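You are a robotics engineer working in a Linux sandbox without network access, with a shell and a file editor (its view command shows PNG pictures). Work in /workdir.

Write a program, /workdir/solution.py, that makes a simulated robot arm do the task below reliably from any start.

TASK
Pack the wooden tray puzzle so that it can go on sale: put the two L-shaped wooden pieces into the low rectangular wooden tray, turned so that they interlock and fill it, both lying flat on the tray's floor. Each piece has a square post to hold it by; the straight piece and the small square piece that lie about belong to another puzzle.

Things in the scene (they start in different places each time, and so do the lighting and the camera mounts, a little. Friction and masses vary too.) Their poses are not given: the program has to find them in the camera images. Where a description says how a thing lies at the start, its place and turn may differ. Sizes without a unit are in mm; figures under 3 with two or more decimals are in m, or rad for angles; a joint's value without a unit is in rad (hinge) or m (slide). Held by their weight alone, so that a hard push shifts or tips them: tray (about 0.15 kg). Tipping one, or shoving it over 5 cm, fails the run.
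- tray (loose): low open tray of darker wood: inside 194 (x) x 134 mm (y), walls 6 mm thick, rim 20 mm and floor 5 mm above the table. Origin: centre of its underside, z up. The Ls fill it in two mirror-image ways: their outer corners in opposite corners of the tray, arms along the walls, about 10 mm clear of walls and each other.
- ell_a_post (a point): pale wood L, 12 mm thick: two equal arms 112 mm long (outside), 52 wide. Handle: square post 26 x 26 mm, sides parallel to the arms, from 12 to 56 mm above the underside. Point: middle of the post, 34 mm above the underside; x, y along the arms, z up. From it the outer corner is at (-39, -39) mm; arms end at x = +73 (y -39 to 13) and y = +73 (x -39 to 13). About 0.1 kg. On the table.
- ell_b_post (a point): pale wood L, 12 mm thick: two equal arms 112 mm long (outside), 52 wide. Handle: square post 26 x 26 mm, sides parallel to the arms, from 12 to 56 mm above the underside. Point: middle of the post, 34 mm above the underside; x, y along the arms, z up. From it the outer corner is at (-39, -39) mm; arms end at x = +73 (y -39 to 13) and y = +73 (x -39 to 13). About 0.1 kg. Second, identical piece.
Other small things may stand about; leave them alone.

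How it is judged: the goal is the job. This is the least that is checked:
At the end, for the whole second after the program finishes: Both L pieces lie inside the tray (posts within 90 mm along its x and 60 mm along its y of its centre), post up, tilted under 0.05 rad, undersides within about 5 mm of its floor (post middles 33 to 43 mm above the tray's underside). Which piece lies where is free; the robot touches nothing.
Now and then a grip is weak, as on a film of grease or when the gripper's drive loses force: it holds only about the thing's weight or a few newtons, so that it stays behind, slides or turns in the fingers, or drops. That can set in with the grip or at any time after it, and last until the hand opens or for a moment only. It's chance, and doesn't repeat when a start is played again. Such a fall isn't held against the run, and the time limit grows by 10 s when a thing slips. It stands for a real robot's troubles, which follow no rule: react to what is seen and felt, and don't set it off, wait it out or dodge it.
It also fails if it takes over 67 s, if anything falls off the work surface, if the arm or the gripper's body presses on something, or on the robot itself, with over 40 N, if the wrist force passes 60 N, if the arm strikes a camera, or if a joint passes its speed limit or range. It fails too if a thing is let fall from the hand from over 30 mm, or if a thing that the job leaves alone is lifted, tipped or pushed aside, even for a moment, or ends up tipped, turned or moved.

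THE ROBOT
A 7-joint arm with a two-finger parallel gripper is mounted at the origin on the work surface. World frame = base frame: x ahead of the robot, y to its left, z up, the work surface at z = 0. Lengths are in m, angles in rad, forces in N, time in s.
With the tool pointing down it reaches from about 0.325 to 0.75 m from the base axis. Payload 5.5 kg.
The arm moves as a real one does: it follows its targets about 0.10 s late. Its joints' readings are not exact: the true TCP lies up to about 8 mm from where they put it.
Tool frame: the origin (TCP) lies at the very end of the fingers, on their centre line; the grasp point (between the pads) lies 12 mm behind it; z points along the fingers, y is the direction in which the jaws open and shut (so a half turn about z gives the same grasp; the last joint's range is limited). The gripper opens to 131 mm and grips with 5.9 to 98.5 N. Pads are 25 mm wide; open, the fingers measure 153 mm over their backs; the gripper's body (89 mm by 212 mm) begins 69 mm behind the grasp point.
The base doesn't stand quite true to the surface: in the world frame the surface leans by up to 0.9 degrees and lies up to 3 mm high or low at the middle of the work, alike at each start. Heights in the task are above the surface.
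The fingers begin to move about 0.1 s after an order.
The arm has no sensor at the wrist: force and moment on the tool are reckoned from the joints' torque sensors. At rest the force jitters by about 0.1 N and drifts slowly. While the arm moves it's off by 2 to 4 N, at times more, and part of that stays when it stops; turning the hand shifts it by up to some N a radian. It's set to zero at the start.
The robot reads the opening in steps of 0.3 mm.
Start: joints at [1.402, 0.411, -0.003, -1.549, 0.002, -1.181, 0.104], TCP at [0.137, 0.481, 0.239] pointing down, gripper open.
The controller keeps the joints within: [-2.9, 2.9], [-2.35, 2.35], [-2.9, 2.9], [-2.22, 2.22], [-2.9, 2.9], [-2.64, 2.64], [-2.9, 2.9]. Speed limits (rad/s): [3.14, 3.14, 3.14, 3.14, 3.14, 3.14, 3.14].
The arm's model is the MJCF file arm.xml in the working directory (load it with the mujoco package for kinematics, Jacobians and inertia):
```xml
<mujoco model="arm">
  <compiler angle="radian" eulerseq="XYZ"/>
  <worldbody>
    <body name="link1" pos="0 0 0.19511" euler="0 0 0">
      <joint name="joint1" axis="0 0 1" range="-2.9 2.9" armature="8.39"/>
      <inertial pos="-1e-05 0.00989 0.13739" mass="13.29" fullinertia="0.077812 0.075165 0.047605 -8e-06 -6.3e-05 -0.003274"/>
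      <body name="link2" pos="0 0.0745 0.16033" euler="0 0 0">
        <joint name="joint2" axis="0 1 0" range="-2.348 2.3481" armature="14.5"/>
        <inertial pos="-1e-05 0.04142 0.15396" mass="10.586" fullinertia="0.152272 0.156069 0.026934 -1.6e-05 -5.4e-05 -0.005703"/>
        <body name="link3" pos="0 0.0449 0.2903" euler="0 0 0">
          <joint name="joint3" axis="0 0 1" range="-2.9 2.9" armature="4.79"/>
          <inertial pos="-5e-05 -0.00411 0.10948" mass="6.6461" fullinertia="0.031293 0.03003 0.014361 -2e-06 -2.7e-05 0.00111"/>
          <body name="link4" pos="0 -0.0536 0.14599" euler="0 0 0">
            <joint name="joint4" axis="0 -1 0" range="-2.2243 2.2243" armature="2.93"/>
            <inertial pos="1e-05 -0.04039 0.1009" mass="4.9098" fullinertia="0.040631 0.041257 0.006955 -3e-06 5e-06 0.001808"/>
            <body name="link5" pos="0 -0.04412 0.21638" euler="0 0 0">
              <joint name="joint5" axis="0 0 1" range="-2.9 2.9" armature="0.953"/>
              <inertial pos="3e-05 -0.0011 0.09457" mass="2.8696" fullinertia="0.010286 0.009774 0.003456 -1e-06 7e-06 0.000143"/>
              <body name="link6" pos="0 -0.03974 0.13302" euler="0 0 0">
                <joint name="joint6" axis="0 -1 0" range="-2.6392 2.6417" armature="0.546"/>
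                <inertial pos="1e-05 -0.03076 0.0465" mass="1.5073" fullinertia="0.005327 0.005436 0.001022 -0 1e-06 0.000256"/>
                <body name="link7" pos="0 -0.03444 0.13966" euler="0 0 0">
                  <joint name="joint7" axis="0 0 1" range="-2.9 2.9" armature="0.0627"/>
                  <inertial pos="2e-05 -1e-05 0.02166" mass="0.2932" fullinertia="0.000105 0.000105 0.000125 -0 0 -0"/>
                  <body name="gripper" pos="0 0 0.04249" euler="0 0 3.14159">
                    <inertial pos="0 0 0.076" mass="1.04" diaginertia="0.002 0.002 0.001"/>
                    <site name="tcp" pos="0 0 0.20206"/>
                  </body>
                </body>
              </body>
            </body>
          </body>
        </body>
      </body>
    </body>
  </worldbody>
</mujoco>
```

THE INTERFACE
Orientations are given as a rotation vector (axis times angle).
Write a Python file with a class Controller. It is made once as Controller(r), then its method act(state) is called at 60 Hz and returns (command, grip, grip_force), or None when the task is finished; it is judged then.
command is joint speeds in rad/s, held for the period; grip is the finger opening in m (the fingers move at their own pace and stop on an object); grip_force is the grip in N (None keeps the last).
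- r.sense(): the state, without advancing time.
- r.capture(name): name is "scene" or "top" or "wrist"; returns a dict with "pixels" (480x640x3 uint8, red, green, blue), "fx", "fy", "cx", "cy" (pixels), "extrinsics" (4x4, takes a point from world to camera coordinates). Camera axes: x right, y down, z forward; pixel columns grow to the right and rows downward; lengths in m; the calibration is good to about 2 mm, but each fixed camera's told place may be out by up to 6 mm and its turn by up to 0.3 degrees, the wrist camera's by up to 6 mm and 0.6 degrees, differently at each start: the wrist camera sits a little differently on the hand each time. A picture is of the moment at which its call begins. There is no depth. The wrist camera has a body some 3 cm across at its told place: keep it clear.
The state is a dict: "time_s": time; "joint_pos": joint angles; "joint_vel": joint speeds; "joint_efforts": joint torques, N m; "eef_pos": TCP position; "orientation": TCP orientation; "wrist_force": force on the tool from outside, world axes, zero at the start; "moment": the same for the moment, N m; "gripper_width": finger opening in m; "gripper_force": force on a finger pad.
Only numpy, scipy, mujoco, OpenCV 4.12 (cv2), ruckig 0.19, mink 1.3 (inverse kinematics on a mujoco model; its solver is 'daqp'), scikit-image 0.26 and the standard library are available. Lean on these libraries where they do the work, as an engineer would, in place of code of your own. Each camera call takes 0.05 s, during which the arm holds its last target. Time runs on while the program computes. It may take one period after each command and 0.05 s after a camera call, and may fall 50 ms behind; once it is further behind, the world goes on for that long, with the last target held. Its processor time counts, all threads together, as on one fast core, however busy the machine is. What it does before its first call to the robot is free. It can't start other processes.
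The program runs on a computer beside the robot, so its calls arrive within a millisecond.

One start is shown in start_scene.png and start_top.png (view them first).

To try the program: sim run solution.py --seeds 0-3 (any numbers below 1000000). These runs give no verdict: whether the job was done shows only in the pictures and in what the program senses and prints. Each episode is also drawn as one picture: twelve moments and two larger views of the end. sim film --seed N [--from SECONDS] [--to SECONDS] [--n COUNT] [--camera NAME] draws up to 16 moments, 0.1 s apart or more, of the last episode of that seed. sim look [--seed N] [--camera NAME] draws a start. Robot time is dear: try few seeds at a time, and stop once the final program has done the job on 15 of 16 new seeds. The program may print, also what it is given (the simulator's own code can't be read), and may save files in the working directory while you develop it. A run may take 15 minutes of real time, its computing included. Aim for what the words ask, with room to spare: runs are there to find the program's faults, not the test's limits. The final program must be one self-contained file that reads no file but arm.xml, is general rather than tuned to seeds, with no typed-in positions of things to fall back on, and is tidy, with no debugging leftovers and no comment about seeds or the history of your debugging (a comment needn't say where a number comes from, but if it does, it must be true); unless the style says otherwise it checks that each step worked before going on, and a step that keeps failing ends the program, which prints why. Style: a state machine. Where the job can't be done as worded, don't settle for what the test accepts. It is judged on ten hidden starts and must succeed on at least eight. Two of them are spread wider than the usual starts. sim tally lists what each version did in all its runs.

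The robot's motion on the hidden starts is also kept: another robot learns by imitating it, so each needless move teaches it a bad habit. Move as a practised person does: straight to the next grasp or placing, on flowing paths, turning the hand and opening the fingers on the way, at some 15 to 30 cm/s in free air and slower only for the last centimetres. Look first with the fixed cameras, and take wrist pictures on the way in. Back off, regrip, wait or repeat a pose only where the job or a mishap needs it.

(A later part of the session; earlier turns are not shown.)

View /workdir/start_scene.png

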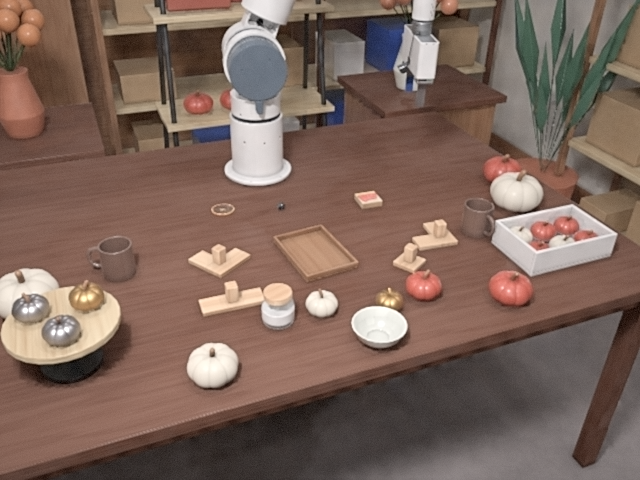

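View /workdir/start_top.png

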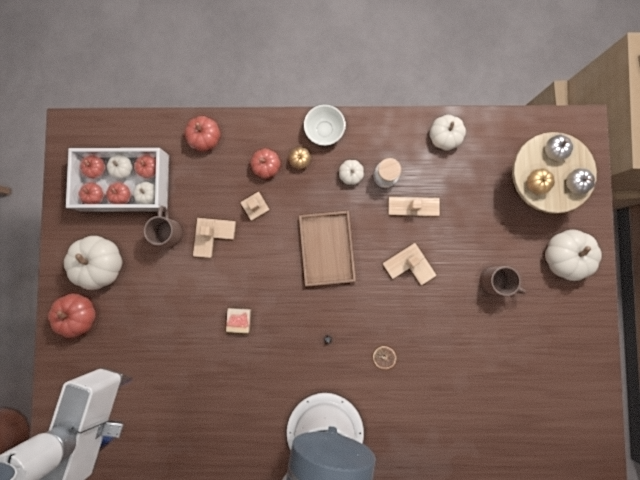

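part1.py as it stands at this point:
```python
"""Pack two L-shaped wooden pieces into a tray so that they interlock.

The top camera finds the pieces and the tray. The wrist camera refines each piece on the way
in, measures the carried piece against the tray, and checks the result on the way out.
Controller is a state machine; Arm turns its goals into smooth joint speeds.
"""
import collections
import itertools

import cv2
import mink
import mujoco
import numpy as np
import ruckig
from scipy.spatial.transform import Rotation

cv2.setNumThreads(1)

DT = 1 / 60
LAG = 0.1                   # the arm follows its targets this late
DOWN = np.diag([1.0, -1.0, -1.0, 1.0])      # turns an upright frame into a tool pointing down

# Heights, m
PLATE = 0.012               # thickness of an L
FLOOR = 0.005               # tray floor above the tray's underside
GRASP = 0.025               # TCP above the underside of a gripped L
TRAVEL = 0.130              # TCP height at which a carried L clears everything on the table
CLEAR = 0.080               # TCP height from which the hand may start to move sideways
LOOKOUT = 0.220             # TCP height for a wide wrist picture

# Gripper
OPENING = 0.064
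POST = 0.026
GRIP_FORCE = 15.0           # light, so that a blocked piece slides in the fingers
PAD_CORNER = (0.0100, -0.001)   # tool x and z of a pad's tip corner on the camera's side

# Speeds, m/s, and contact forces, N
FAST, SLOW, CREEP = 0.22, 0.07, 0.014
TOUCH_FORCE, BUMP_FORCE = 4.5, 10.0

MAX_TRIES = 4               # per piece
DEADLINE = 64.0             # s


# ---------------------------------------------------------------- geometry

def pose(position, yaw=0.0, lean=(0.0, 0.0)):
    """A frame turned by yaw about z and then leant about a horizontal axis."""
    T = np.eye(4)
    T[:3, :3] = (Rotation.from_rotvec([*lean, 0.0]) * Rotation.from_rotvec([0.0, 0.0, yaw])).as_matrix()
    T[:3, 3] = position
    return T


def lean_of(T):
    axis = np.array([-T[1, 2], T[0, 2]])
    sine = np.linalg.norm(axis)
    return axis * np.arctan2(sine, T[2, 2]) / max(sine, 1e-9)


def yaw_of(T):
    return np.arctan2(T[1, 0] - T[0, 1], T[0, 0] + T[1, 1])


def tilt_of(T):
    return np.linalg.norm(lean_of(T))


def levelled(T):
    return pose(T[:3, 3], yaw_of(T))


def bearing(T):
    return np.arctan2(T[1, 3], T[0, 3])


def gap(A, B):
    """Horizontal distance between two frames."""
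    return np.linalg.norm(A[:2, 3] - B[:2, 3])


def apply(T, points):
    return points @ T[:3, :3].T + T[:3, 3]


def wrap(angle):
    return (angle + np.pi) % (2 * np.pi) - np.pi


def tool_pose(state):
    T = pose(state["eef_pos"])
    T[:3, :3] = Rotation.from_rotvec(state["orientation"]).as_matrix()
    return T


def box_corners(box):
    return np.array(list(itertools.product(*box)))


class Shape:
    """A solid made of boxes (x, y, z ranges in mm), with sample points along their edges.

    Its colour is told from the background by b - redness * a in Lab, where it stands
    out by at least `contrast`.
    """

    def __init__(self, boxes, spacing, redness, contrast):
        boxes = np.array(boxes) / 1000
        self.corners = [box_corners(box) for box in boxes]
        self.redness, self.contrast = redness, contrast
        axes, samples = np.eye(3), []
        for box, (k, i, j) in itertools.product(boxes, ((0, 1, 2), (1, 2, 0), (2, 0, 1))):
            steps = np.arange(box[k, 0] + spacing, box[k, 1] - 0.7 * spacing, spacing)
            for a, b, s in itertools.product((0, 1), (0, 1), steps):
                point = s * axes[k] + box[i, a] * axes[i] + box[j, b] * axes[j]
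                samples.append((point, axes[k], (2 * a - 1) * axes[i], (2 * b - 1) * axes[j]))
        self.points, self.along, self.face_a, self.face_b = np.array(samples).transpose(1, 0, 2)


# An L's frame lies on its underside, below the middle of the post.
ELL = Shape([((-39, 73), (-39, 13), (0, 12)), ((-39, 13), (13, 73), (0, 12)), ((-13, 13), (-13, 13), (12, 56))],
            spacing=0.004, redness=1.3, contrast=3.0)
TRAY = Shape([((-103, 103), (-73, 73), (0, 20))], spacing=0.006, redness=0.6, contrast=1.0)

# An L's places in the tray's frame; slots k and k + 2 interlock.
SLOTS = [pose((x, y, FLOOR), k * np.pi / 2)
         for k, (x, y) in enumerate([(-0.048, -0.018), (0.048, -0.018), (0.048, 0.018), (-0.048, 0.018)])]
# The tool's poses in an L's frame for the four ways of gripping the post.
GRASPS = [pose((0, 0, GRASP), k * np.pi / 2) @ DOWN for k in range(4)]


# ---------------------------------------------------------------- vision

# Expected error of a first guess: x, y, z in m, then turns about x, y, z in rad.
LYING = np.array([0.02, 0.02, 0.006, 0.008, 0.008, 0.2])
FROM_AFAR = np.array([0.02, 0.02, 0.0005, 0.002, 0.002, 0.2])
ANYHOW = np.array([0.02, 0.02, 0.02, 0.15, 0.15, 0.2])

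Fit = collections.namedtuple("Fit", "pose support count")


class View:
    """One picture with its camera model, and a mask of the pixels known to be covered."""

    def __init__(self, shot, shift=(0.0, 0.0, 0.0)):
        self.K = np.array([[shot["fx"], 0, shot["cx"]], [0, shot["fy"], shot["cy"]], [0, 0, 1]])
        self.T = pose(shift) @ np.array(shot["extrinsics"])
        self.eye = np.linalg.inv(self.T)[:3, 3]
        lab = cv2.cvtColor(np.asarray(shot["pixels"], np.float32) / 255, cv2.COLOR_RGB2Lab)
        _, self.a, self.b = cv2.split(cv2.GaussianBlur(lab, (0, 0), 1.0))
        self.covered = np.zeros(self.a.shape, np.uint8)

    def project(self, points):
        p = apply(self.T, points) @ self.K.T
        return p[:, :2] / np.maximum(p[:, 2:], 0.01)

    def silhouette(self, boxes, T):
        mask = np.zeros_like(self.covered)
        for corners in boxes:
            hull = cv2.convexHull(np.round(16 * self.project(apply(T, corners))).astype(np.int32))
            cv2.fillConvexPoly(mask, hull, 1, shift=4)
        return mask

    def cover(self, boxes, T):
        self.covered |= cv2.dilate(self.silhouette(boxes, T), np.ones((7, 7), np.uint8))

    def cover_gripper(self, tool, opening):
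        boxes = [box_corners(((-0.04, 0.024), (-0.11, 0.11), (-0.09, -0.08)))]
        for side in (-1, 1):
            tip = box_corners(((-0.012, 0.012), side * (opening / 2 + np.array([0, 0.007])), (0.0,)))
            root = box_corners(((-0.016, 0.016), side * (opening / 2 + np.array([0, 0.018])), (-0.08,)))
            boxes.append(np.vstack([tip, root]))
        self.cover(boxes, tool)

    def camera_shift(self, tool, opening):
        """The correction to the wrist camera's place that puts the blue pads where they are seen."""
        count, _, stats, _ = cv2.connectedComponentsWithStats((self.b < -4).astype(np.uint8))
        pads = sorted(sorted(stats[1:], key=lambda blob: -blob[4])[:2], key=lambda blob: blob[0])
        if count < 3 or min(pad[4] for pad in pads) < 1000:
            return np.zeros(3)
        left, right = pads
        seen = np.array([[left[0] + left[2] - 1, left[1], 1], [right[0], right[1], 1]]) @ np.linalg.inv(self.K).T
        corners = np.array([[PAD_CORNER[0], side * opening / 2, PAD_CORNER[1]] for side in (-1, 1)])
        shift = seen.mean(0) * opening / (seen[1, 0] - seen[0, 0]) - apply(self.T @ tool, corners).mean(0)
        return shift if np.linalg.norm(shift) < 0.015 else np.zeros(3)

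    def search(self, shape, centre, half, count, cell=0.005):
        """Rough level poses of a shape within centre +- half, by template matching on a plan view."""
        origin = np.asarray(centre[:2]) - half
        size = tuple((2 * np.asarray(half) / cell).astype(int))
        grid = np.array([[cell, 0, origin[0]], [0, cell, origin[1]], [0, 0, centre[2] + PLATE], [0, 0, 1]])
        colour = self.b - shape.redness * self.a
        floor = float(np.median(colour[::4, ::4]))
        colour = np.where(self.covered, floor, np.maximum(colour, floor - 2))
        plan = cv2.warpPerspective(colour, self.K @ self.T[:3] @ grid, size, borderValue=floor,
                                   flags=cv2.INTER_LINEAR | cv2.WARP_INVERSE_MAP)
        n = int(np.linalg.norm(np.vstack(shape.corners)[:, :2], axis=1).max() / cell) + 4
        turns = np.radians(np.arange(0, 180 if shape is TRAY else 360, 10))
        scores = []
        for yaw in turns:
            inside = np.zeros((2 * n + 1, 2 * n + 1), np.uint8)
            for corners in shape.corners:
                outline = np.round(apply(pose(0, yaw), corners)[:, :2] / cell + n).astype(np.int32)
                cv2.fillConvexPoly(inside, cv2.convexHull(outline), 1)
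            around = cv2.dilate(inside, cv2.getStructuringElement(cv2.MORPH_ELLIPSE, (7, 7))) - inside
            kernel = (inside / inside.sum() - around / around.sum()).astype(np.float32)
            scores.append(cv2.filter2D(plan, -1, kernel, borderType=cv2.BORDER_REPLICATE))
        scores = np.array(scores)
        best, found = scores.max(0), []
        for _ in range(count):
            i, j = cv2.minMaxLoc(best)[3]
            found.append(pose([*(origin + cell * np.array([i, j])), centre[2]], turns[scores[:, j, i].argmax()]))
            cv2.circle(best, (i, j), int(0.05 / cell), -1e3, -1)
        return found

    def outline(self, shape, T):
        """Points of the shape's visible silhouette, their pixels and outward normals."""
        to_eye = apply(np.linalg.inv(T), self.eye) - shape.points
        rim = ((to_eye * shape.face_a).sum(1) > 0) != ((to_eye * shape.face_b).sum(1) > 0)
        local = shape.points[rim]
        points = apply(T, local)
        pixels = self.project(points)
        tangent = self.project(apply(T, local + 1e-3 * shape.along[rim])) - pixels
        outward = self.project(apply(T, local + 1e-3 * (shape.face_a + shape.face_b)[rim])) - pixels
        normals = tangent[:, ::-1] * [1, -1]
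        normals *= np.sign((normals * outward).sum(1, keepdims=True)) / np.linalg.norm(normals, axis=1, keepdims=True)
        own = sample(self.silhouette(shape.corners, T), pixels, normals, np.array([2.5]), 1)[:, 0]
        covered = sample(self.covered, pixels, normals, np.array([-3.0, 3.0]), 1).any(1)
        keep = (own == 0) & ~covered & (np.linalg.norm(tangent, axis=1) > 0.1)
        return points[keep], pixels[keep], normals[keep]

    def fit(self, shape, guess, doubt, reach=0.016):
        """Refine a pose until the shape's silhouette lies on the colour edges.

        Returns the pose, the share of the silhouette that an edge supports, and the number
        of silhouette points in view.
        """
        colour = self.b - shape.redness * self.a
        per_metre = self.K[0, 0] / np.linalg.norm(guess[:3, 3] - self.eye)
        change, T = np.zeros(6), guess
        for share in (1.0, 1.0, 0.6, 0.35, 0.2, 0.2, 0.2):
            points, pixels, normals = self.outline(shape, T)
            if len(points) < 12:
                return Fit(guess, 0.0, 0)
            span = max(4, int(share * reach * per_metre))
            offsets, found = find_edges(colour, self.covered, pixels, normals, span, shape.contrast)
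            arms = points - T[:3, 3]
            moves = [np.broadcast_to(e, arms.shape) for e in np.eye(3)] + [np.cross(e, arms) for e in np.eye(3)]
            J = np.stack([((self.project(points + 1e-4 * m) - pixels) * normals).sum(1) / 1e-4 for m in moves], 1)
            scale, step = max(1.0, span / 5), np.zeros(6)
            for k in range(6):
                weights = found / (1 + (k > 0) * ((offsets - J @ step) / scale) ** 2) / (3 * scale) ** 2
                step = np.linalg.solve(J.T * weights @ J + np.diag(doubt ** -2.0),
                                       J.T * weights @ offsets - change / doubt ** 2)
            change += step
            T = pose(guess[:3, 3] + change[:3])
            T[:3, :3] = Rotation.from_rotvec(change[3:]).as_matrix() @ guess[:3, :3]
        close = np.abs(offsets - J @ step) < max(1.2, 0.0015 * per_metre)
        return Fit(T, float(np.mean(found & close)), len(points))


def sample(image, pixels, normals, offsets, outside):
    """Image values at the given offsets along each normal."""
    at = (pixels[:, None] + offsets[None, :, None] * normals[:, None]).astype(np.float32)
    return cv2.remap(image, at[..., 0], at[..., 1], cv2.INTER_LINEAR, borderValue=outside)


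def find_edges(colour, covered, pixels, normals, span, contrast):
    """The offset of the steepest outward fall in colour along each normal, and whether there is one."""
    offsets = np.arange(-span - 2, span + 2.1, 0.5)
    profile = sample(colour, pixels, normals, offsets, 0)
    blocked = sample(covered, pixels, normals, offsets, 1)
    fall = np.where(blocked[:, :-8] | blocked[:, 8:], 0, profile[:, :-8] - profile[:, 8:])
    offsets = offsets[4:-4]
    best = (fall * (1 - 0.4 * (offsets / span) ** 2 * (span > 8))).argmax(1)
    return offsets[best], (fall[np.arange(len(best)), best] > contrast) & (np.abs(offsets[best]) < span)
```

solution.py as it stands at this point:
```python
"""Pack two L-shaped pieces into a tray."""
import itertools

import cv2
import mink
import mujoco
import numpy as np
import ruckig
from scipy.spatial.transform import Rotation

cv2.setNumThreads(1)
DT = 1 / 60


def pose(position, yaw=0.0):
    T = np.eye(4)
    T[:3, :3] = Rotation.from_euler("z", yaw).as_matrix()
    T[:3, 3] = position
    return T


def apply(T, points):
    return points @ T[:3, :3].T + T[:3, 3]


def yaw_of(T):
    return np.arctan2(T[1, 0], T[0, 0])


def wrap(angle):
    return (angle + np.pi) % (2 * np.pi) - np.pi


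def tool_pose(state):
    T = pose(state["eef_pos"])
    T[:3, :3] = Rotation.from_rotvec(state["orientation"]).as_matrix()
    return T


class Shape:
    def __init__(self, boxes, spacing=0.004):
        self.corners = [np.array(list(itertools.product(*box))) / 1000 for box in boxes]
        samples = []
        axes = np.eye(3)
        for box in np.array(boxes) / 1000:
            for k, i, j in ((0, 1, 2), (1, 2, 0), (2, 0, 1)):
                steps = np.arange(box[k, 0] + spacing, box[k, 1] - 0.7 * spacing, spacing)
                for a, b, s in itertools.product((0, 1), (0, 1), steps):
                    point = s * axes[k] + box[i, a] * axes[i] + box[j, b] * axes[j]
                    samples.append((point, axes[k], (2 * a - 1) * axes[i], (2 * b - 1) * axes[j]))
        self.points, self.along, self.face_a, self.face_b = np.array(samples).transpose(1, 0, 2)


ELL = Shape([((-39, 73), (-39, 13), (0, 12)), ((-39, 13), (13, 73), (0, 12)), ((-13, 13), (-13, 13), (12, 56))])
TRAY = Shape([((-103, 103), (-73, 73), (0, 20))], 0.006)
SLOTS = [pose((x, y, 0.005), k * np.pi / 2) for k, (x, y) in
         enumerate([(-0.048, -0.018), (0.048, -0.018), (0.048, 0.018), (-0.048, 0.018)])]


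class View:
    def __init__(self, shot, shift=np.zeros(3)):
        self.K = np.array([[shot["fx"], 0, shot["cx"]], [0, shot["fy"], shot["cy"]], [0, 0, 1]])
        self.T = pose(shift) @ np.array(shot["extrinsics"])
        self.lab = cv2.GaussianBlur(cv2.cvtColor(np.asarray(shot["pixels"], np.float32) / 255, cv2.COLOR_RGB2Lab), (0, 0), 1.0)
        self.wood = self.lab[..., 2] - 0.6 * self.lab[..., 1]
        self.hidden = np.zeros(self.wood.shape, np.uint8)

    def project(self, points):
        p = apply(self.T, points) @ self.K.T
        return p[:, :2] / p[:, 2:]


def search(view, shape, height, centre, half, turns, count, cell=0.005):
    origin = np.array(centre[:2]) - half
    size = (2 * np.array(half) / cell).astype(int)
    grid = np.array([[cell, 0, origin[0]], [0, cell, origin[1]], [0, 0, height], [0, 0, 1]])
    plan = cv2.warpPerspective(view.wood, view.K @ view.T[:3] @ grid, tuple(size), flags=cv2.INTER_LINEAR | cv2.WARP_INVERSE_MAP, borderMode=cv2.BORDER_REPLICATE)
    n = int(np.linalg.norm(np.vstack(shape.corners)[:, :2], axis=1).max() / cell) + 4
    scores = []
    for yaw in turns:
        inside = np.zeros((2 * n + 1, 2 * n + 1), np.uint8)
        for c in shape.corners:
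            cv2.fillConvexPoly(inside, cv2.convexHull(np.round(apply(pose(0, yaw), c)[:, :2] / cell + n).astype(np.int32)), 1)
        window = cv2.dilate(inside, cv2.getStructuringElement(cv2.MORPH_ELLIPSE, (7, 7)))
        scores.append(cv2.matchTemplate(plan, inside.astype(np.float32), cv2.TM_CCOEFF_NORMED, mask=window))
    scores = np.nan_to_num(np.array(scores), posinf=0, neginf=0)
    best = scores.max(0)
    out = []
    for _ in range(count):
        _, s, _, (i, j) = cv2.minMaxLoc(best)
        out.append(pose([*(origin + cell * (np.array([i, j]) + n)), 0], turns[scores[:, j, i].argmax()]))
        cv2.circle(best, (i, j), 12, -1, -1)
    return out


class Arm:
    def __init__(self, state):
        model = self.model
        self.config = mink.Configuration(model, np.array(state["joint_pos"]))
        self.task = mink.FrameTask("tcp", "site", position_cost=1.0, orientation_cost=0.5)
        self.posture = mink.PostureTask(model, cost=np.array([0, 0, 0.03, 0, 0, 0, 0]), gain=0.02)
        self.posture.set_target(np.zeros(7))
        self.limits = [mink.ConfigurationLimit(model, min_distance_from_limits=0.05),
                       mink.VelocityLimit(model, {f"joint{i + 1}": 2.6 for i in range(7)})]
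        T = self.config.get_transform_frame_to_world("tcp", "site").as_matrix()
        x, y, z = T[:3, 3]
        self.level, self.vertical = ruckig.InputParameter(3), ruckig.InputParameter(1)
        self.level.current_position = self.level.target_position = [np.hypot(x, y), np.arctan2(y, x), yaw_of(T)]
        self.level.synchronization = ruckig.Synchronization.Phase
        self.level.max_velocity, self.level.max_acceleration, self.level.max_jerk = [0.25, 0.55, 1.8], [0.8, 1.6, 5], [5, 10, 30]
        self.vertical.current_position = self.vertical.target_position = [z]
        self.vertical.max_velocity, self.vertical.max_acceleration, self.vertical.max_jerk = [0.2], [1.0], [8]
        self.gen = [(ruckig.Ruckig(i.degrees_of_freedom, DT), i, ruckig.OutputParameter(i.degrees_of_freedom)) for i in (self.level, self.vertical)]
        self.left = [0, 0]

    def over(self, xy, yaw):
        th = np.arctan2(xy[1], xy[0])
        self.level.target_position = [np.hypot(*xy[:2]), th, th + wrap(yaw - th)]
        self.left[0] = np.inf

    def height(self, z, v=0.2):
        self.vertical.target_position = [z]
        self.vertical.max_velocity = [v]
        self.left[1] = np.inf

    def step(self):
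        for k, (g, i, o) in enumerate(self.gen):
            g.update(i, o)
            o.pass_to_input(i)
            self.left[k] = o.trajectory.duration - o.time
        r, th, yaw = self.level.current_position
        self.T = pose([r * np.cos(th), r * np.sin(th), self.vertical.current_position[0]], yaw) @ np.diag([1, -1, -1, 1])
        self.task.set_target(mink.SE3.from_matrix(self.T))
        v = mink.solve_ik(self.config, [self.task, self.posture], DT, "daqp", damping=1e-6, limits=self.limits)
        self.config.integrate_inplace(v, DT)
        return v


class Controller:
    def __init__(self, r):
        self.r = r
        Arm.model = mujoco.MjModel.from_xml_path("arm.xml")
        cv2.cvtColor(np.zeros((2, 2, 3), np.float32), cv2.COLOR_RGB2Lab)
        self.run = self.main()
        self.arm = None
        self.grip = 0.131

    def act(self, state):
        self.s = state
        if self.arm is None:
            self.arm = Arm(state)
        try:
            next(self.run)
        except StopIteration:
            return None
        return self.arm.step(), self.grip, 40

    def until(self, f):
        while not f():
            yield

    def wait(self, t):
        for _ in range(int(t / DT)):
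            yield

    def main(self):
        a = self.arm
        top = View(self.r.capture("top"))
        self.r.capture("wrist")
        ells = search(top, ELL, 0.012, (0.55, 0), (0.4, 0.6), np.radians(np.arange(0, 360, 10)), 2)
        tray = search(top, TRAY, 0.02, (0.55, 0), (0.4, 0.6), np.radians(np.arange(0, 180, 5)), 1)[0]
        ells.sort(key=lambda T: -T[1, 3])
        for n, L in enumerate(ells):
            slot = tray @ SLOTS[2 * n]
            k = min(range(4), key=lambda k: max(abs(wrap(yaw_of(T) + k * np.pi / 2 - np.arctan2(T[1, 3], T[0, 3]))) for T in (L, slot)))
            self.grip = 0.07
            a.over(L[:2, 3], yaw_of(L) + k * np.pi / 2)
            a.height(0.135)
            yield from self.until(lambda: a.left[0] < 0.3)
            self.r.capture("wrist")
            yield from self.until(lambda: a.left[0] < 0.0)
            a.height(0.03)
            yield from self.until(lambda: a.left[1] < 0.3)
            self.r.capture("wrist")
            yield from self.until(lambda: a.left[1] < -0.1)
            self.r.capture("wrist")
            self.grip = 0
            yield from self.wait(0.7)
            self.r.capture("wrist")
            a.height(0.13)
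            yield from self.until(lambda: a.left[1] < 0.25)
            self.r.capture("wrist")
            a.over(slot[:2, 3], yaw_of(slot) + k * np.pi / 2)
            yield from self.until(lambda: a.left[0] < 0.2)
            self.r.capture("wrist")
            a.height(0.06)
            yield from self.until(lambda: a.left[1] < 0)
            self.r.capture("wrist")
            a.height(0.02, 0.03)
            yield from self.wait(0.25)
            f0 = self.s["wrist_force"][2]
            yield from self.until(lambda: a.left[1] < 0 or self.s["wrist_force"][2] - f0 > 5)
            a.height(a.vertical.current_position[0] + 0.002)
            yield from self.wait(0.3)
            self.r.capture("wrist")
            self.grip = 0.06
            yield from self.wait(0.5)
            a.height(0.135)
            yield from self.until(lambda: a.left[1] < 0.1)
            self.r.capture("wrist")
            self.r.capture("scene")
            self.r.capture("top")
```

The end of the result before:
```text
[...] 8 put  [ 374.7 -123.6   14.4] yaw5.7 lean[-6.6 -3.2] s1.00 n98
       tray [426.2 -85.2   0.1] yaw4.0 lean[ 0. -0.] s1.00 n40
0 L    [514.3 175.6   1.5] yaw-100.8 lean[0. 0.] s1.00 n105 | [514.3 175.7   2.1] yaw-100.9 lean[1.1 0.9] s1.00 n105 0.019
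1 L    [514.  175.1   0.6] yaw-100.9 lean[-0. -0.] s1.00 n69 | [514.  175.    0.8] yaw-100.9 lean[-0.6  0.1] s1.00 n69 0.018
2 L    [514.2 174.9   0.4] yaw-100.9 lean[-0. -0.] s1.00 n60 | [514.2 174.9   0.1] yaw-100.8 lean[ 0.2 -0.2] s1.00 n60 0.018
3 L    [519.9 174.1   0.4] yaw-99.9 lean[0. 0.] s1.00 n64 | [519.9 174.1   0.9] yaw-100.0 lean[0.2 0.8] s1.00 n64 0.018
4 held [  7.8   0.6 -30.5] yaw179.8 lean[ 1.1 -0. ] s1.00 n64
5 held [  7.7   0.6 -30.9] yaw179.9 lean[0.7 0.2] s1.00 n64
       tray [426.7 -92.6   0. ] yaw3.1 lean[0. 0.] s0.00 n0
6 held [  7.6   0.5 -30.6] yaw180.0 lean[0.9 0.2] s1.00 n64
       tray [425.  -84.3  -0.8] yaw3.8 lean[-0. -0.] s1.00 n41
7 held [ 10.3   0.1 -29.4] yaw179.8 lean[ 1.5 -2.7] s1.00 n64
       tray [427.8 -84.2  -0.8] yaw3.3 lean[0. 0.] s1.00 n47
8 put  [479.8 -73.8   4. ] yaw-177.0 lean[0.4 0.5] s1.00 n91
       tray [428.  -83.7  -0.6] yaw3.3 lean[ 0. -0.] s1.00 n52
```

```bash
cd /workdir; python - <<'E'
s=open('part1.py').read()
s=s.replace('''from scipy.spatial.transform import Rotation
''','''from scipy.ndimage import maximum_filter1d
from scipy.spatial.transform import Rotation
''')
s=s.replace('import collections\n','import collections\nimport dataclasses\nimport enum\n')
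a=s.index('LAG = 0.1'); b=s.index('\n\n# ---------------------------------------------------------------- geometry')
s=s[:a]+'''LAG = 0.09                  # s by which the joints follow their targets
DOWN = np.diag([1.0, -1.0, -1.0, 1.0])      # turns an upright frame into a tool pointing down

# Heights, m
PLATE = 0.012               # thickness of an L
FLOOR = 0.005               # tray floor above the tray's underside
GRASP = 0.025               # TCP above the underside of a gripped L
CLEARANCE = 0.035           # rise after which the hand may start to move sideways
TRAVEL = 0.130              # TCP height at which a carried L clears the things on the table
LOOKOUT = 0.210             # TCP height for a wide wrist picture

# Arm and gripper
REACH = (0.335, 0.745)      # m from the base axis
MAX_TWIST = 2.55            # rad; leaves the last joint room for corrections
OPENING = 0.064
POST = 0.026
GRIP_FORCE = 15.0           # N; light, so that a blocked piece slides in the fingers
PAD_CORNER = (0.0085, 0.002)    # tool x and z at which a pad's tip corner appears to the wrist camera

# Speeds in m/s and rad/s, forces in N
CRUISE, CLIMB, CREEP, TURN = 0.29, 0.22, 0.011, 2.0
TOUCH_FORCE, BUMP_FORCE = 4.5, 10.0
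BLEND = 0.32                # s before the end of a sideways move at which the hand looks and starts down

MAX_TRIES = 5               # per piece
'''+s[b:]
s=s.replace('''    out by at least `contrast`.
''','''    out by at least `contrast` from everything within `margin` outside its silhouette.
''').replace("redness, contrast):\n        boxes","redness, contrast, margin):\n        boxes").replace("self.redness, self.contrast = redness, contrast","self.redness, self.contrast, self.margin = redness, contrast, margin")
s=s.replace("contrast=3.0)","contrast=3.0, margin=0.0)").replace("contrast=1.0)","contrast=1.0, margin=0.014)")
s=s.replace("offsets, found = find_edges(colour, self.covered, pixels, normals, span, shape.contrast)",
"""offsets, falls = find_edges(colour, self.covered, pixels, normals, span, int(shape.margin * per_metre))
            found = falls > shape.contrast""")
s=s.replace("reach=0.016","reach=0.02")
a=s.index('def find_edges')
s=s[:a]+'''def find_edges(colour, covered, pixels, normals, span, margin):
    """The offset and size of the best outward fall in colour within span pixels along each normal."""
    along = np.arange(-span - 2, span + margin + 2.1, 0.5)
    profile = sample(colour, pixels, normals, along, 0)
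    blocked = sample(covered, pixels, normals, along, 1) > 0
    beyond = maximum_filter1d(np.where(blocked, -1e3, profile), 2 * margin + 1, axis=1, origin=-margin)
    n = 4 * span + 1
    offsets = along[4:4 + n]
    falls = np.where(blocked[:, :n] | blocked[:, 8:8 + n], 0, profile[:, :n] - beyond[:, 8:8 + n])
    best = (falls * (1 - 0.4 * (offsets / max(span, 12)) ** 2)).argmax(1)
    return offsets[best], falls[np.arange(len(best)), best] * (np.abs(offsets[best]) < span)


def trusted(fit, support=0.7):
    return fit.support >= support and fit.count >= 24


def fit_ell(view, guesses):
    """The best fit of an L from a series of guesses; a tilt too small to measure counts as none."""
    best = Fit(None, 0.0, 0)
    for guess in guesses:
        fit = view.fit(ELL, guess, ANYHOW)
        if fit.count >= 24 and fit.support > best.support:
            best = fit
        if best.support > 0.85:
            break
    if trusted(best, 0.5) and tilt_of(best.pose) < 0.08:
        level = view.fit(ELL, levelled(best.pose), LYING, reach=0.004)
        if level.support > best.support - 0.2:
            return level._replace(support=best.support)
    return best


def find_on_table(view, shape, count):
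    """The poses of up to count things of a shape anywhere within the arm's reach."""
    guesses = view.search(shape, (0.52, 0.0, 0.0), (0.36, 0.6), count + 5)
    found = []
    for fit in sorted((view.fit(shape, guess, FROM_AFAR) for guess in guesses), key=lambda f: -f.support):
        if trusted(fit) and all(gap(fit.pose, other) > 0.04 for other in found):
            found.append(fit.pose)
    return found[:count]
'''
s+='''

# ---------------------------------------------------------------- motion

def polar(tool):
    """Radius, bearing, twist about the vertical relative to the bearing, and lean of a tool pose."""
    upright = tool @ DOWN
    return np.array([np.hypot(*tool[:2, 3]), bearing(tool), wrap(yaw_of(upright) - bearing(tool)), *lean_of(upright)])


class Profile:
    """A jerk-limited move of some coordinates whose goal may change on the way."""

    def __init__(self, start):
        self.generator = ruckig.Ruckig(len(start), DT)
        self.input, self.output = ruckig.InputParameter(len(start)), ruckig.OutputParameter(len(start))
        self.input.synchronization = ruckig.Synchronization.Phase
        self.input.current_position = list(start)
        self.aim(start, np.ones(len(start)), np.ones(len(start)), 0.1)

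    @property
    def position(self):
        return np.array(self.input.current_position)

    def aim(self, goal, speed, acceleration, ramp):
        self.input.target_position, self.input.max_velocity = list(goal), list(speed)
        self.input.max_acceleration, self.input.max_jerk = list(acceleration), list(np.divide(acceleration, ramp))
        self.time_left = np.inf

    def step(self):
        self.generator.update(self.input, self.output)
        self.output.pass_to_input(self.input)
        self.time_left = max(0.0, self.output.trajectory.duration - self.output.time)


class Arm:
    """Moves the tool along a sideways profile (arcs about the base) and an independent vertical one."""

    def __init__(self, model, state):
        start = np.array(state["joint_pos"])
        self.config = mink.Configuration(model, start)
        self.task = mink.FrameTask("tcp", "site", position_cost=1.0, orientation_cost=0.15)
        self.posture = mink.PostureTask(model, cost=np.array([0, 0, 0.03, 0, 0, 0, 0]), gain=0.02)
        self.posture.set_target(np.zeros(7))
        self.limits = [mink.ConfigurationLimit(model, gain=0.3, min_distance_from_limits=0.025),
                       mink.VelocityLimit(model, {f"joint{i + 1}": 2.5 for i in range(7)})]
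        self.T = self.config.get_transform_frame_to_world("tcp", "site").as_matrix()
        self.sideways, self.vertical = Profile(polar(self.T)), Profile([self.T[2, 3]])
        self.sent = collections.deque([(state["time_s"], start)], maxlen=12)
        self.offset, self.ticks = np.zeros(7), 0

    @property
    def height(self):
        return self.vertical.position[0]

    def move_over(self, tool):
        now, goal = self.sideways.position, polar(tool)
        radius = (now[0] + goal[0]) / 2
        way = np.abs(goal - now)[:2] * [1, radius]
        share = np.maximum(way / max(np.linalg.norm(way), 0.05), 0.45) / [1, max(now[0], goal[0])]
        self.sideways.aim(goal, [*(CRUISE * share), TURN, 0.6, 0.6], [0.9, 0.9 / radius, 6.0, 3.0, 3.0], 0.15)

    def move_to_height(self, z, speed=CLIMB):
        self.vertical.aim([z], [speed], [1.2], 0.1)

    def recoil(self, z):
        """Stop a descent as fast as is smooth, and go to height z."""
        self.vertical.aim([z], [CLIMB], [3.0], 0.04)

    def step(self, state):
        self.sideways.step()
        self.vertical.step()
        radius, angle, twist, *lean = self.sideways.position
        self.T = pose([radius * np.cos(angle), radius * np.sin(angle), self.height], angle + twist, lean) @ DOWN
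        self.task.set_target(mink.SE3.from_matrix(self.T))
        speeds = mink.solve_ik(self.config, [self.task, self.posture], DT, "daqp", damping=1e-5, limits=self.limits)
        self.config.integrate_inplace(speeds, DT)

        # The joints settle a little off their targets: average that offset and take it out.
        times, targets = map(np.array, zip(*self.sent))
        due = np.array([np.interp(state["time_s"] - LAG, times, column) for column in targets.T])
        self.ticks += 1
        self.offset += min(0.03, 2 / self.ticks) * (state["joint_pos"] - due - self.offset)
        target = self.config.q - self.offset
        self.sent.append((state["time_s"] + DT, target))
        return (target - targets[-1]) / DT


# ---------------------------------------------------------------- planning

@dataclasses.dataclass(eq=False)
class Piece:
    pose: np.ndarray
    slot: int = 0
    packed: bool = False
    tries: int = 0


def move_cost(start, end):
    """About the time of a sideways move between polar poses, with penalties near the arm's limits."""
    way = np.hypot(end[0] - start[0], (end[1] - start[1]) * (end[0] + start[0]) / 2) / CRUISE
    turn = abs(end[2] - start[2]) / TURN
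    beyond = max(0.0, REACH[0] - end[0], end[0] - REACH[1])
    return max(way, turn) + 0.3 * turn + 200 * beyond + 100 * (abs(end[2]) > MAX_TWIST)


def plan(hand, tray, options):
    """The first (piece, slot, grasp) of the quickest option, each a series of (piece, slot) jobs."""
    def routes(start, jobs):
        if not jobs:
            yield 0.0, None
            return
        (piece, slot), rest = jobs[0], jobs[1:]
        for grasp in range(4):
            pick, place = picks[piece][grasp], places[slot][grasp]
            blind = 2.0 * (grasp >= 2)      # the wrist camera would face away from the arms and the tray
            later = min(cost for cost, _ in routes(place, rest))
            yield move_cost(start, pick) + move_cost(pick, place) + blind + later, (piece, slot, grasp)

    picks = {piece: [polar(piece.pose @ grasp) for grasp in GRASPS] for piece, _ in options[0]}
    places = [[polar(tray @ slot @ grasp) for grasp in GRASPS] for slot in SLOTS]
    return min((route for jobs in options for route in routes(hand, jobs)), key=lambda route: route[0])[1]


# ---------------------------------------------------------------- state machine

class State(enum.Enum):
    SURVEY = enum.auto()
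    CHOOSE = enum.auto()
    APPROACH = enum.auto()
    DESCEND = enum.auto()
    GRIP = enum.auto()
    CARRY = enum.auto()
    LOWER = enum.auto()
    RELEASE = enum.auto()
    INSPECT = enum.auto()
    DONE = enum.auto()
    FAILED = enum.auto()


class Controller:
    """Each state is a generator that yields once per control period and returns the next state."""

    def __init__(self, r):
        self.r = r
        self.model = mujoco.MjModel.from_xml_path("arm.xml")
        cv2.cvtColor(np.zeros((1, 1, 3), np.float32), cv2.COLOR_RGB2Lab)    # builds OpenCV's colour tables
        self.handlers = {
            State.SURVEY: self.survey, State.CHOOSE: self.choose, State.APPROACH: self.approach,
            State.DESCEND: self.descend, State.GRIP: self.grip, State.CARRY: self.carry,
            State.LOWER: self.lower, State.RELEASE: self.release, State.INSPECT: self.inspect,
        }
        self.state, self.running = State.SURVEY, self.survey()
        self.arm = self.sensed = None
        self.opening = None
        self.camera_shift = np.zeros(3)
        self.frames_matched = False
        self.tray, self.pieces = None, []
        self.piece = self.other = None      # the piece being worked on, and its partner
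        self.grasp = None                   # tool pose in the piece's frame
        self.blocked = False
        self.push = collections.deque(maxlen=30)

    def act(self, state):
        self.sensed = state
        self.push.append(state["wrist_force"][2])
        if self.arm is None:
            self.arm, self.opening = Arm(self.model, state), state["gripper_width"]
        while self.state in self.handlers:
            try:
                next(self.running)
                return self.arm.step(self.sensed), self.opening, GRIP_FORCE
            except StopIteration as finished:
                self.state = finished.value
                if self.state in self.handlers:
                    self.running = self.handlers[self.state]()
        return None

    # ---- states

    def survey(self):
        """Calibrate the wrist camera on the finger pads; find the tray and both Ls from a fixed camera."""
        wrist = View(self.r.capture("wrist"))
        self.camera_shift = wrist.camera_shift(tool_pose(self.sensed), self.sensed["gripper_width"])
        for camera in ("top", "scene", "top"):
            view = View(self.r.capture(camera))
            trays, ells = find_on_table(view, TRAY, 1), find_on_table(view, ELL, 2)
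            if trays and len(ells) == 2:
                self.tray, self.pieces = trays[0], [Piece(ell) for ell in ells]
                return State.CHOOSE
            yield
        return self.fail("the tray and both Ls could not be found")

    def choose(self):
        """Decide which piece goes where, and by which grasp."""
        loose = [piece for piece in self.pieces if not piece.packed]
        if not loose:
            print("Both pieces lie in the tray.")
            return State.DONE
        if len(loose) == 1:
            partner, = (piece for piece in self.pieces if piece.packed)
            options = [[(loose[0], (partner.slot + 2) % 4)]]
        else:
            # A piece that lies on or in the tray is in the other's way, so it goes first.
            orders = [loose, loose[::-1]]
            if any(gap(piece.pose, self.tray) < 0.11 for piece in loose) or self.piece is not None:
                orders = [[self.piece, self.other]] if self.piece is not None else orders
            options = [[(a, slot), (b, (slot + 2) % 4)] for a, b in orders for slot in range(4)]
        self.piece, slot, grasp = plan(self.arm.sideways.position, self.tray, options)
        self.other, = (piece for piece in self.pieces if piece is not self.piece)
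        self.piece.slot, self.grasp, self.blocked = slot, GRASPS[grasp], False
        self.piece.tries += 1
        if self.piece.tries > MAX_TRIES:
            return self.fail(f"a piece is still not in place after {MAX_TRIES} tries")
        yield
        return State.APPROACH

    def approach(self):
        """Travel to above the piece and measure it with the wrist camera on the way in."""
        self.opening = OPENING
        yield from self.rise()
        self.arm.move_over(self.piece.pose @ self.grasp)
        yield
        if self.arm.height > TRAVEL + 0.01:
            time = max(self.arm.sideways.time_left - BLEND, 0.4)
            self.arm.move_to_height(TRAVEL, min(CLIMB, (self.arm.height - TRAVEL) / time))
        while self.arm.sideways.time_left > BLEND:
            yield
        view, _ = self.look()
        if not self.locate(view):
            return self.mishap("the piece is not where it was expected")
        return State.DESCEND

    def descend(self):
        """Bring the open fingers down around the post."""
        goal = self.piece.pose @ self.grasp
        self.arm.move_over(goal)
        while self.arm.sideways.time_left > BLEND + 0.15:
            yield
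        self.arm.move_to_height(goal[2, 3])
        while max(self.arm.vertical.time_left, self.arm.sideways.time_left) > 0.06:
            if self.contact_force() > BUMP_FORCE:
                self.arm.recoil(TRAVEL)
                return self.mishap("the fingers met something on the way down")
            yield
        return State.GRIP

    def grip(self):
        """Close the fingers and check that the post is between them."""
        self.opening = 0.0
        widths = collections.deque([OPENING, 0.0], maxlen=4)
        for _ in range(int(1.0 / DT)):
            yield
            widths.append(self.sensed["gripper_width"])
            if np.ptp(widths) < 0.0005 and widths[-1] < OPENING - 0.01:
                break
        if abs(widths[-1] - POST) > 0.005:
            self.opening = OPENING
            yield from self.wait(0.25)
            return self.mishap("the fingers did not close on the post")
        return State.CARRY

    def carry(self):
        """Lift the piece, swing it over its slot, and measure it against the tray."""
        start = self.arm.height
        self.arm.move_to_height(TRAVEL)
        while self.arm.height < min(start + CLEARANCE, TRAVEL - 0.01):
            if not self.holding():
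                return self.lose()
            yield
        self.arm.move_over(self.destination())
        for time_left in (BLEND, 0.0):
            while max(self.arm.sideways.time_left, self.arm.vertical.time_left) > time_left:
                if not self.holding():
                    return self.lose()
                yield
            if self.measure_load():
                return State.LOWER
            self.arm.move_over(self.destination())
            yield from self.wait(LAG)
        self.report("no clear view of the piece and the tray; setting it down by feel")
        return State.LOWER

    def lower(self):
        """Set the piece down, slowing to a creep, until it touches the floor."""
        goal = self.destination()
        self.arm.move_over(goal)
        while self.arm.sideways.time_left > BLEND + 0.05:
            if not self.holding():
                return self.lose()
            yield
        while self.arm.height > goal[2, 3] - 0.005:
            if not self.holding():
                return self.lose()
            above = self.sensed["eef_pos"][2] - goal[2, 3]
            if self.contact_force() > (TOUCH_FORCE if above < 0.007 else BUMP_FORCE):
                if above > 0.007 and not self.blocked:
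                    self.blocked = True
                    self.report("the piece met something above the floor; lining it up again")
                    self.arm.recoil(TRAVEL)
                    yield from self.wait(0.1)
                    return State.CARRY
                self.arm.recoil(self.sensed["eef_pos"][2])
                break
            speed = np.clip(CREEP + 4.5 * (self.arm.height - goal[2, 3] - 0.003), CREEP, CLIMB)
            self.arm.move_to_height(goal[2, 3] - 0.006, speed)
            yield
        return State.RELEASE

    def release(self):
        """Let go, and check the first piece from where the hand stands."""
        self.piece.pose = tool_pose(self.sensed) @ np.linalg.inv(self.grasp)
        self.opening = OPENING
        for _ in range(int(1.0 / DT)):
            yield
            if self.sensed["gripper_width"] > POST + 0.010:
                break
        else:
            return self.fail("the fingers did not open")
        if not self.other.packed:
            view, _ = self.look()
            if self.locate(view, search=False):
                self.measure_tray(view)
                self.piece.packed = self.is_seated(self.piece)
        return State.CHOOSE if self.piece.packed else State.INSPECT

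    def inspect(self):
        """Look down on the piece from above, wherever it went, and judge what is packed."""
        self.opening = OPENING
        yield from self.rise()
        for height in (TRAVEL, LOOKOUT):
            here = self.arm.sideways.position
            yaw = bearing(self.piece.pose) + np.clip(here[2], -MAX_TWIST, MAX_TWIST)
            self.arm.move_over(pose(self.piece.pose[:3, 3], yaw) @ DOWN)
            self.arm.move_to_height(height)
            while max(self.arm.sideways.time_left, self.arm.vertical.time_left) > 0:
                yield
            view, _ = self.look()
            self.measure_other(view)
            if self.locate(view):
                self.measure_tray(view)
                self.piece.packed = self.is_seated(self.piece)
                self.other.packed = self.other.packed and self.is_seated(self.other)
                return State.CHOOSE
        for camera in ("scene", "top"):
            for ell in find_on_table(View(self.r.capture(camera)), ELL, 2):
                if gap(ell, self.other.pose) > 0.04:
                    self.piece.pose = ell
                    return State.CHOOSE
        return self.fail("a piece can no longer be found lying post up")

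    # ---- moves and senses shared by the states

    def wait(self, seconds):
        for _ in range(round(seconds / DT)):
            yield

    def rise(self):
        """Start up to the travel height, and go on until the hand may move sideways."""
        clear = min(self.arm.height + CLEARANCE, TRAVEL - 0.03)
        if self.arm.height < TRAVEL:
            self.arm.move_to_height(TRAVEL)
        while self.arm.height < clear:
            yield

    def holding(self):
        return self.sensed["gripper_width"] > POST - 0.004

    def contact_force(self):
        """The upward force on the tool, over its level of the last half second."""
        return self.push[-1] - np.median(self.push)

    def report(self, text):
        print(f"{self.sensed['time_s']:.1f} s, {self.state.name}: {text}")

    def mishap(self, text):
        self.report(text)
        return State.INSPECT

    def fail(self, text):
        self.report(f"giving up: {text}")
        return State.FAILED

    def lose(self):
        """The piece has left the fingers: expect it below the hand."""
        fell_from = tool_pose(self.sensed) @ np.linalg.inv(self.grasp)
        self.piece.pose = pose([*fell_from[:2, 3], self.tray[2, 3] + FLOOR], yaw_of(fell_from))
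        self.opening = OPENING
        self.arm.recoil(TRAVEL)
        self.arm.move_over(self.arm.T)
        while self.arm.vertical.input.current_velocity[0] < 0:
            pass
        return self.mishap("the piece slipped out of the fingers")

    # ---- what the wrist camera tells

    def look(self):
        """A wrist picture with the gripper masked, and the tool's pose at that moment."""
        state = self.r.sense()
        view, tool = View(self.r.capture("wrist"), self.camera_shift), tool_pose(state)
        view.cover_gripper(tool, state["gripper_width"])
        return view, tool

    def locate(self, view, search=True):
        """Measure the current piece where it lies; True if it was seen."""
        view = view.without(self.other.pose)
        guess = self.piece.pose

        def guesses():
            yield guess
            if search:
                yield from view.search(ELL, guess[:3, 3], (0.16, 0.16), 4)

        fit = fit_ell(view, guesses())
        if not trusted(fit):
            return False
        if not self.frames_matched and gap(fit.pose, guess) < 0.025:
            # The fixed camera's error is much the same for everything that it saw.
            error = pose(fit.pose[:3, 3] - guess[:3, 3])
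            self.tray, self.other.pose = error @ self.tray, error @ self.other.pose
        self.piece.pose, self.frames_matched = fit.pose, True
        return True

    def measure_other(self, view):
        fit = fit_ell(view.without(self.piece.pose), [self.other.pose])
        if trusted(fit) and fit.count >= 40:
            self.other.pose = fit.pose

    def measure_tray(self, view):
        view = view.without(self.piece.pose, self.other.pose)
        fit = view.fit(TRAY, self.tray, LYING)
        if not trusted(fit):
            fit = view.fit(TRAY, view.search(TRAY, self.tray[:3, 3], (0.16, 0.16), 1)[0], LYING)
        if trusted(fit):
            self.tray = levelled(fit.pose)
        return trusted(fit)

    def measure_load(self):
        """Measure how the piece sits in the fingers and where the tray is; True if both were seen."""
        view, tool = self.look()
        held = np.linalg.inv(self.grasp)
        slips = [pose((0, 0, slide), 0.0, (0.0, swing)) for slide in (0.0, 0.02) for swing in (0.0, -0.25, 0.25)]
        fit = fit_ell(view.without(self.other.pose), (tool @ slip @ held for slip in slips))
        if trusted(fit):
            self.grasp = np.linalg.inv(fit.pose) @ tool
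            if tilt_of(self.grasp @ DOWN) < 0.04:
                self.grasp = levelled(self.grasp @ DOWN) @ DOWN
        self.piece.pose = tool @ np.linalg.inv(self.grasp)
        return self.measure_tray(view) and trusted(fit)

    def destination(self):
        """The tool pose that puts the piece in its slot, halfway between its partner and the walls."""
        slot = self.tray @ SLOTS[self.piece.slot]
        if self.other.packed:
            stray = self.other.pose[:2, 3] - (self.tray @ SLOTS[self.other.slot])[:2, 3]
            slot[:2, 3] += np.clip(stray / 2, -0.004, 0.004)
        return slot @ self.grasp

    def is_seated(self, piece):
        """Whether a piece lies flat in its slot; while its partner is still out, it must leave it room."""
        partner, = (other for other in self.pieces if other is not piece)
        error = np.linalg.inv(self.tray @ SLOTS[piece.slot]) @ piece.pose
        corners = np.vstack(ELL.corners[:2])
        stray = np.abs(apply(error, corners) - corners)[:, :2].max()
        return stray < (0.016 if partner.packed else 0.008) and error[2, 3] < 0.0045 and tilt_of(error) < 0.05
'''
s=s.replace('''        while self.arm.vertical.input.current_velocity[0] < 0:
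            pass
''','')
s=s.replace('''            # A piece that lies on or in the tray is in the other's way, so it goes first.
            orders = [loose, loose[::-1]]
            if any(gap(piece.pose, self.tray) < 0.11 for piece in loose) or self.piece is not None:
                orders = [[self.piece, self.other]] if self.piece is not None else orders
''','''            # A piece already begun may lie in the other's way, so it is finished first.
            orders = [loose, loose[::-1]] if self.piece is None else [[self.piece, self.other]]
''')
s=s.replace('''        clear = min(self.arm.height + CLEARANCE, TRAVEL - 0.03)
        if self.arm.height < TRAVEL:
''','''        clear = min(self.arm.height + CLEARANCE, TRAVEL - 0.03)
        if self.arm.height < TRAVEL and not self.arm.sinking:
''').replace("        while self.arm.height < clear:","        while self.arm.height < clear or self.arm.sinking:")
s=s.replace('''        if self.arm.height < TRAVEL and not self.arm.sinking:
            self.arm.move_to_height(TRAVEL)
        while self.arm.height < clear or self.arm.sinking:''','''        while self.arm.sinking:
            yield
        if self.arm.height < TRAVEL:
            self.arm.move_to_height(TRAVEL)
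        while self.arm.height < clear:''')
s=s.replace('''    def move_over(self, tool):''','''    @property
    def sinking(self):
        return self.vertical.input.current_velocity[0] < -CREEP

    def move_over(self, tool):''')
s=s.replace('''    def cover_gripper(''','''    def without(self, *ells):
        """A copy of the view in which Ls at the given poses are masked."""
        view = copy.copy(self)
        for ell in ells:
            view.cover(ELL.corners, ell)
        return view

    def cover_gripper(''').replace("self.covered |= cv2","self.covered = self.covered | cv2").replace("import collections\n","import collections\nimport copy\n")
open('solution.py','w').write(s)
E
cat >> hook.py <<'E'
def _d(T): return f"{(T[:3,3]*1e3).round(1)} yaw{np.degrees(yaw_of(T)):.1f} lean{np.degrees(lean_of(T)).round(1)}"
_f=View.fit
def _fit(s,shape,guess,doubt,reach=0.02):
    f=_f(s,shape,guess,doubt,reach); FITS.append(('L' if shape is ELL else 'T',guess,f.pose,f.support,f.count)); return f
View.fit=_fit
_seat=_C.is_seated
def _s(s,p):
    o=_seat(s,p); print(f" {s.sensed['time_s']:.1f} seated",o,_d(np.linalg.inv(s.tray@SLOTS[p.slot])@p.pose)); return o
_C.is_seated=_s
_ml=_C.measure_load
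def _m(s):
    n=len(FITS); t0=s.tray; o=_ml(s); print(f" {s.sensed['time_s']:.1f} load",o,_d(s.grasp@DOWN),'dtray',((s.tray-t0)[:3,3]*1e3).round(1),[(k,round(a,2),b) for k,_,_,a,b in FITS[n:]]); return o
_C.measure_load=_m
_rl=_C.release
def _r(s):
    print(f" {s.sensed['time_s']:.1f} touch dz {1e3*(s.sensed['eef_pos'][2]-s.destination()[2,3]):.1f} F {s.contact_force():.1f}"); return _rl(s)
_C.release=_r
E
cat > t3.py <<'E'
from solution import *
import pickle,glob,time
for f in sorted(glob.glob('data/s0_*')):
    D=pickle.load(open(f,'rb')); o=[]
    for c in('top','scene'):
        t=time.process_time();v=View(D[c]); o.append((len(find_on_table(v,TRAY,1)),len(find_on_table(v,ELL,2)),round(time.process_time()-t,2)))
    print(o)
m=mujoco.MjModel.from_xml_path('arm.xml')
for r in(.3,.325,.35,.72,.75,.78):
  for z in (.025,.13,.21):
    st=dict(D['st']); a=Arm(m,st); a.move_over(pose([r,0,0])@DOWN); a.move_to_height(z); mx=0
    for i in range(330): st['time_s']+=DT; st['joint_pos']=a.config.q; a.step(st)
    T=a.config.get_transform_frame_to_world("tcp", "site").as_matrix()
    print(r,z,((T-a.T)[:3,3]*1e3).round(1),np.degrees(tilt_of(T@DOWN)).round(1),a.config.q.round(2))
E
python t3.py
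```

```text
[(1, 2, 0.3), (1, 2, 0.19)]
[(1, 2, 0.2), (1, 1, 0.2)]
[(1, 2, 0.19), (0, 1, 0.2)]
[(1, 2, 0.19), (1, 2, 0.19)]
[(1, 2, 0.19), (1, 1, 0.19)]
[(1, 2, 0.19), (1, 2, 0.18)]
[(1, 2, 0.18), (1, 2, 0.2)]
[(1, 2, 0.18), (1, 1, 0.18)]
[(1, 2, 0.18), (1, 2, 0.19)]
[(1, 2, 0.19), (1, 1, 0.19)]
[(1, 2, 0.19), (1, 2, 0.19)]
[(1, 2, 0.19), (1, 2, 0.2)]
0.3 0.025 [ 0.  0. -0.] 0.0 [ 0.41  0.61 -0.33 -2.2   0.5  -0.4  -0.33]
0.3 0.13 [0. 0. 0.] 0.0 [ 0.4   0.26 -0.25 -2.2   0.1  -0.69  0.07]
0.3 0.21 [0. 0. 0.] 0.0 [ 0.18  0.02 -0.   -2.16  0.   -0.97  0.18]
0.325 0.025 [ 0.  0. -0.] 0.0 [ 0.31  0.58 -0.2  -2.2   0.29 -0.39 -0.13]
0.325 0.13 [0. 0. 0.] 0.0 [ 0.21  0.24 -0.06 -2.2   0.02 -0.7   0.14]
0.325 0.21 [0. 0. 0.] 0.0 [ 0.16  0.07 -0.   -2.09  0.   -0.97  0.16]
0.35 0.025 [0. 0. 0.] 0.0 [ 0.21  0.55 -0.08 -2.2   0.11 -0.4   0.05]
0.35 0.13 [ 0.  0. -0.] 0.0 [ 0.15  0.27 -0.   -2.15  0.   -0.72  0.15]
0.35 0.21 [0. 0. 0.] 0.0 [ 0.15  0.13 -0.   -2.03  0.   -0.98  0.15]
0.72 0.025 [-0.  0. -0.] 0.0 [ 0.07  1.13  0.   -0.83 -0.   -1.18  0.07]
0.72 0.13 [-0.  0. -0.] 0.0 [ 0.07  1.03  0.   -0.72 -0.   -1.38  0.07]
0.72 0.21 [-0.  0. -0.] 0.0 [ 0.07  1.01  0.   -0.55 -0.   -1.59  0.07]
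0.75 0.025 [-0.  0. -0.] 0.0 [ 0.07  1.23  0.   -0.61 -0.   -1.3   0.07]
0.75 0.13 [-0.  0. -0.] 0.0 [ 0.07  1.16  0.   -0.46 -0.   -1.52  0.07]
0.75 0.21 [-0.  0. -0.] 0.0 [ 0.07  1.23  0.   -0.06 -0.   -1.85  0.07]
0.78 0.025 [-0.  0. -0.] 0.0 [ 0.07  1.39  0.   -0.24 -0.   -1.51  0.07]
0.78 0.13 [-1.3 -0.  -0.3] 1.1 [ 0.07  1.37 -0.06 -0.01  0.06 -1.74  0.07]
0.78 0.21 [-1.1 -0.  -0.4] 0.8 [-0.18  1.06  1.14 -0.42 -0.99 -1.86  0.22]
```

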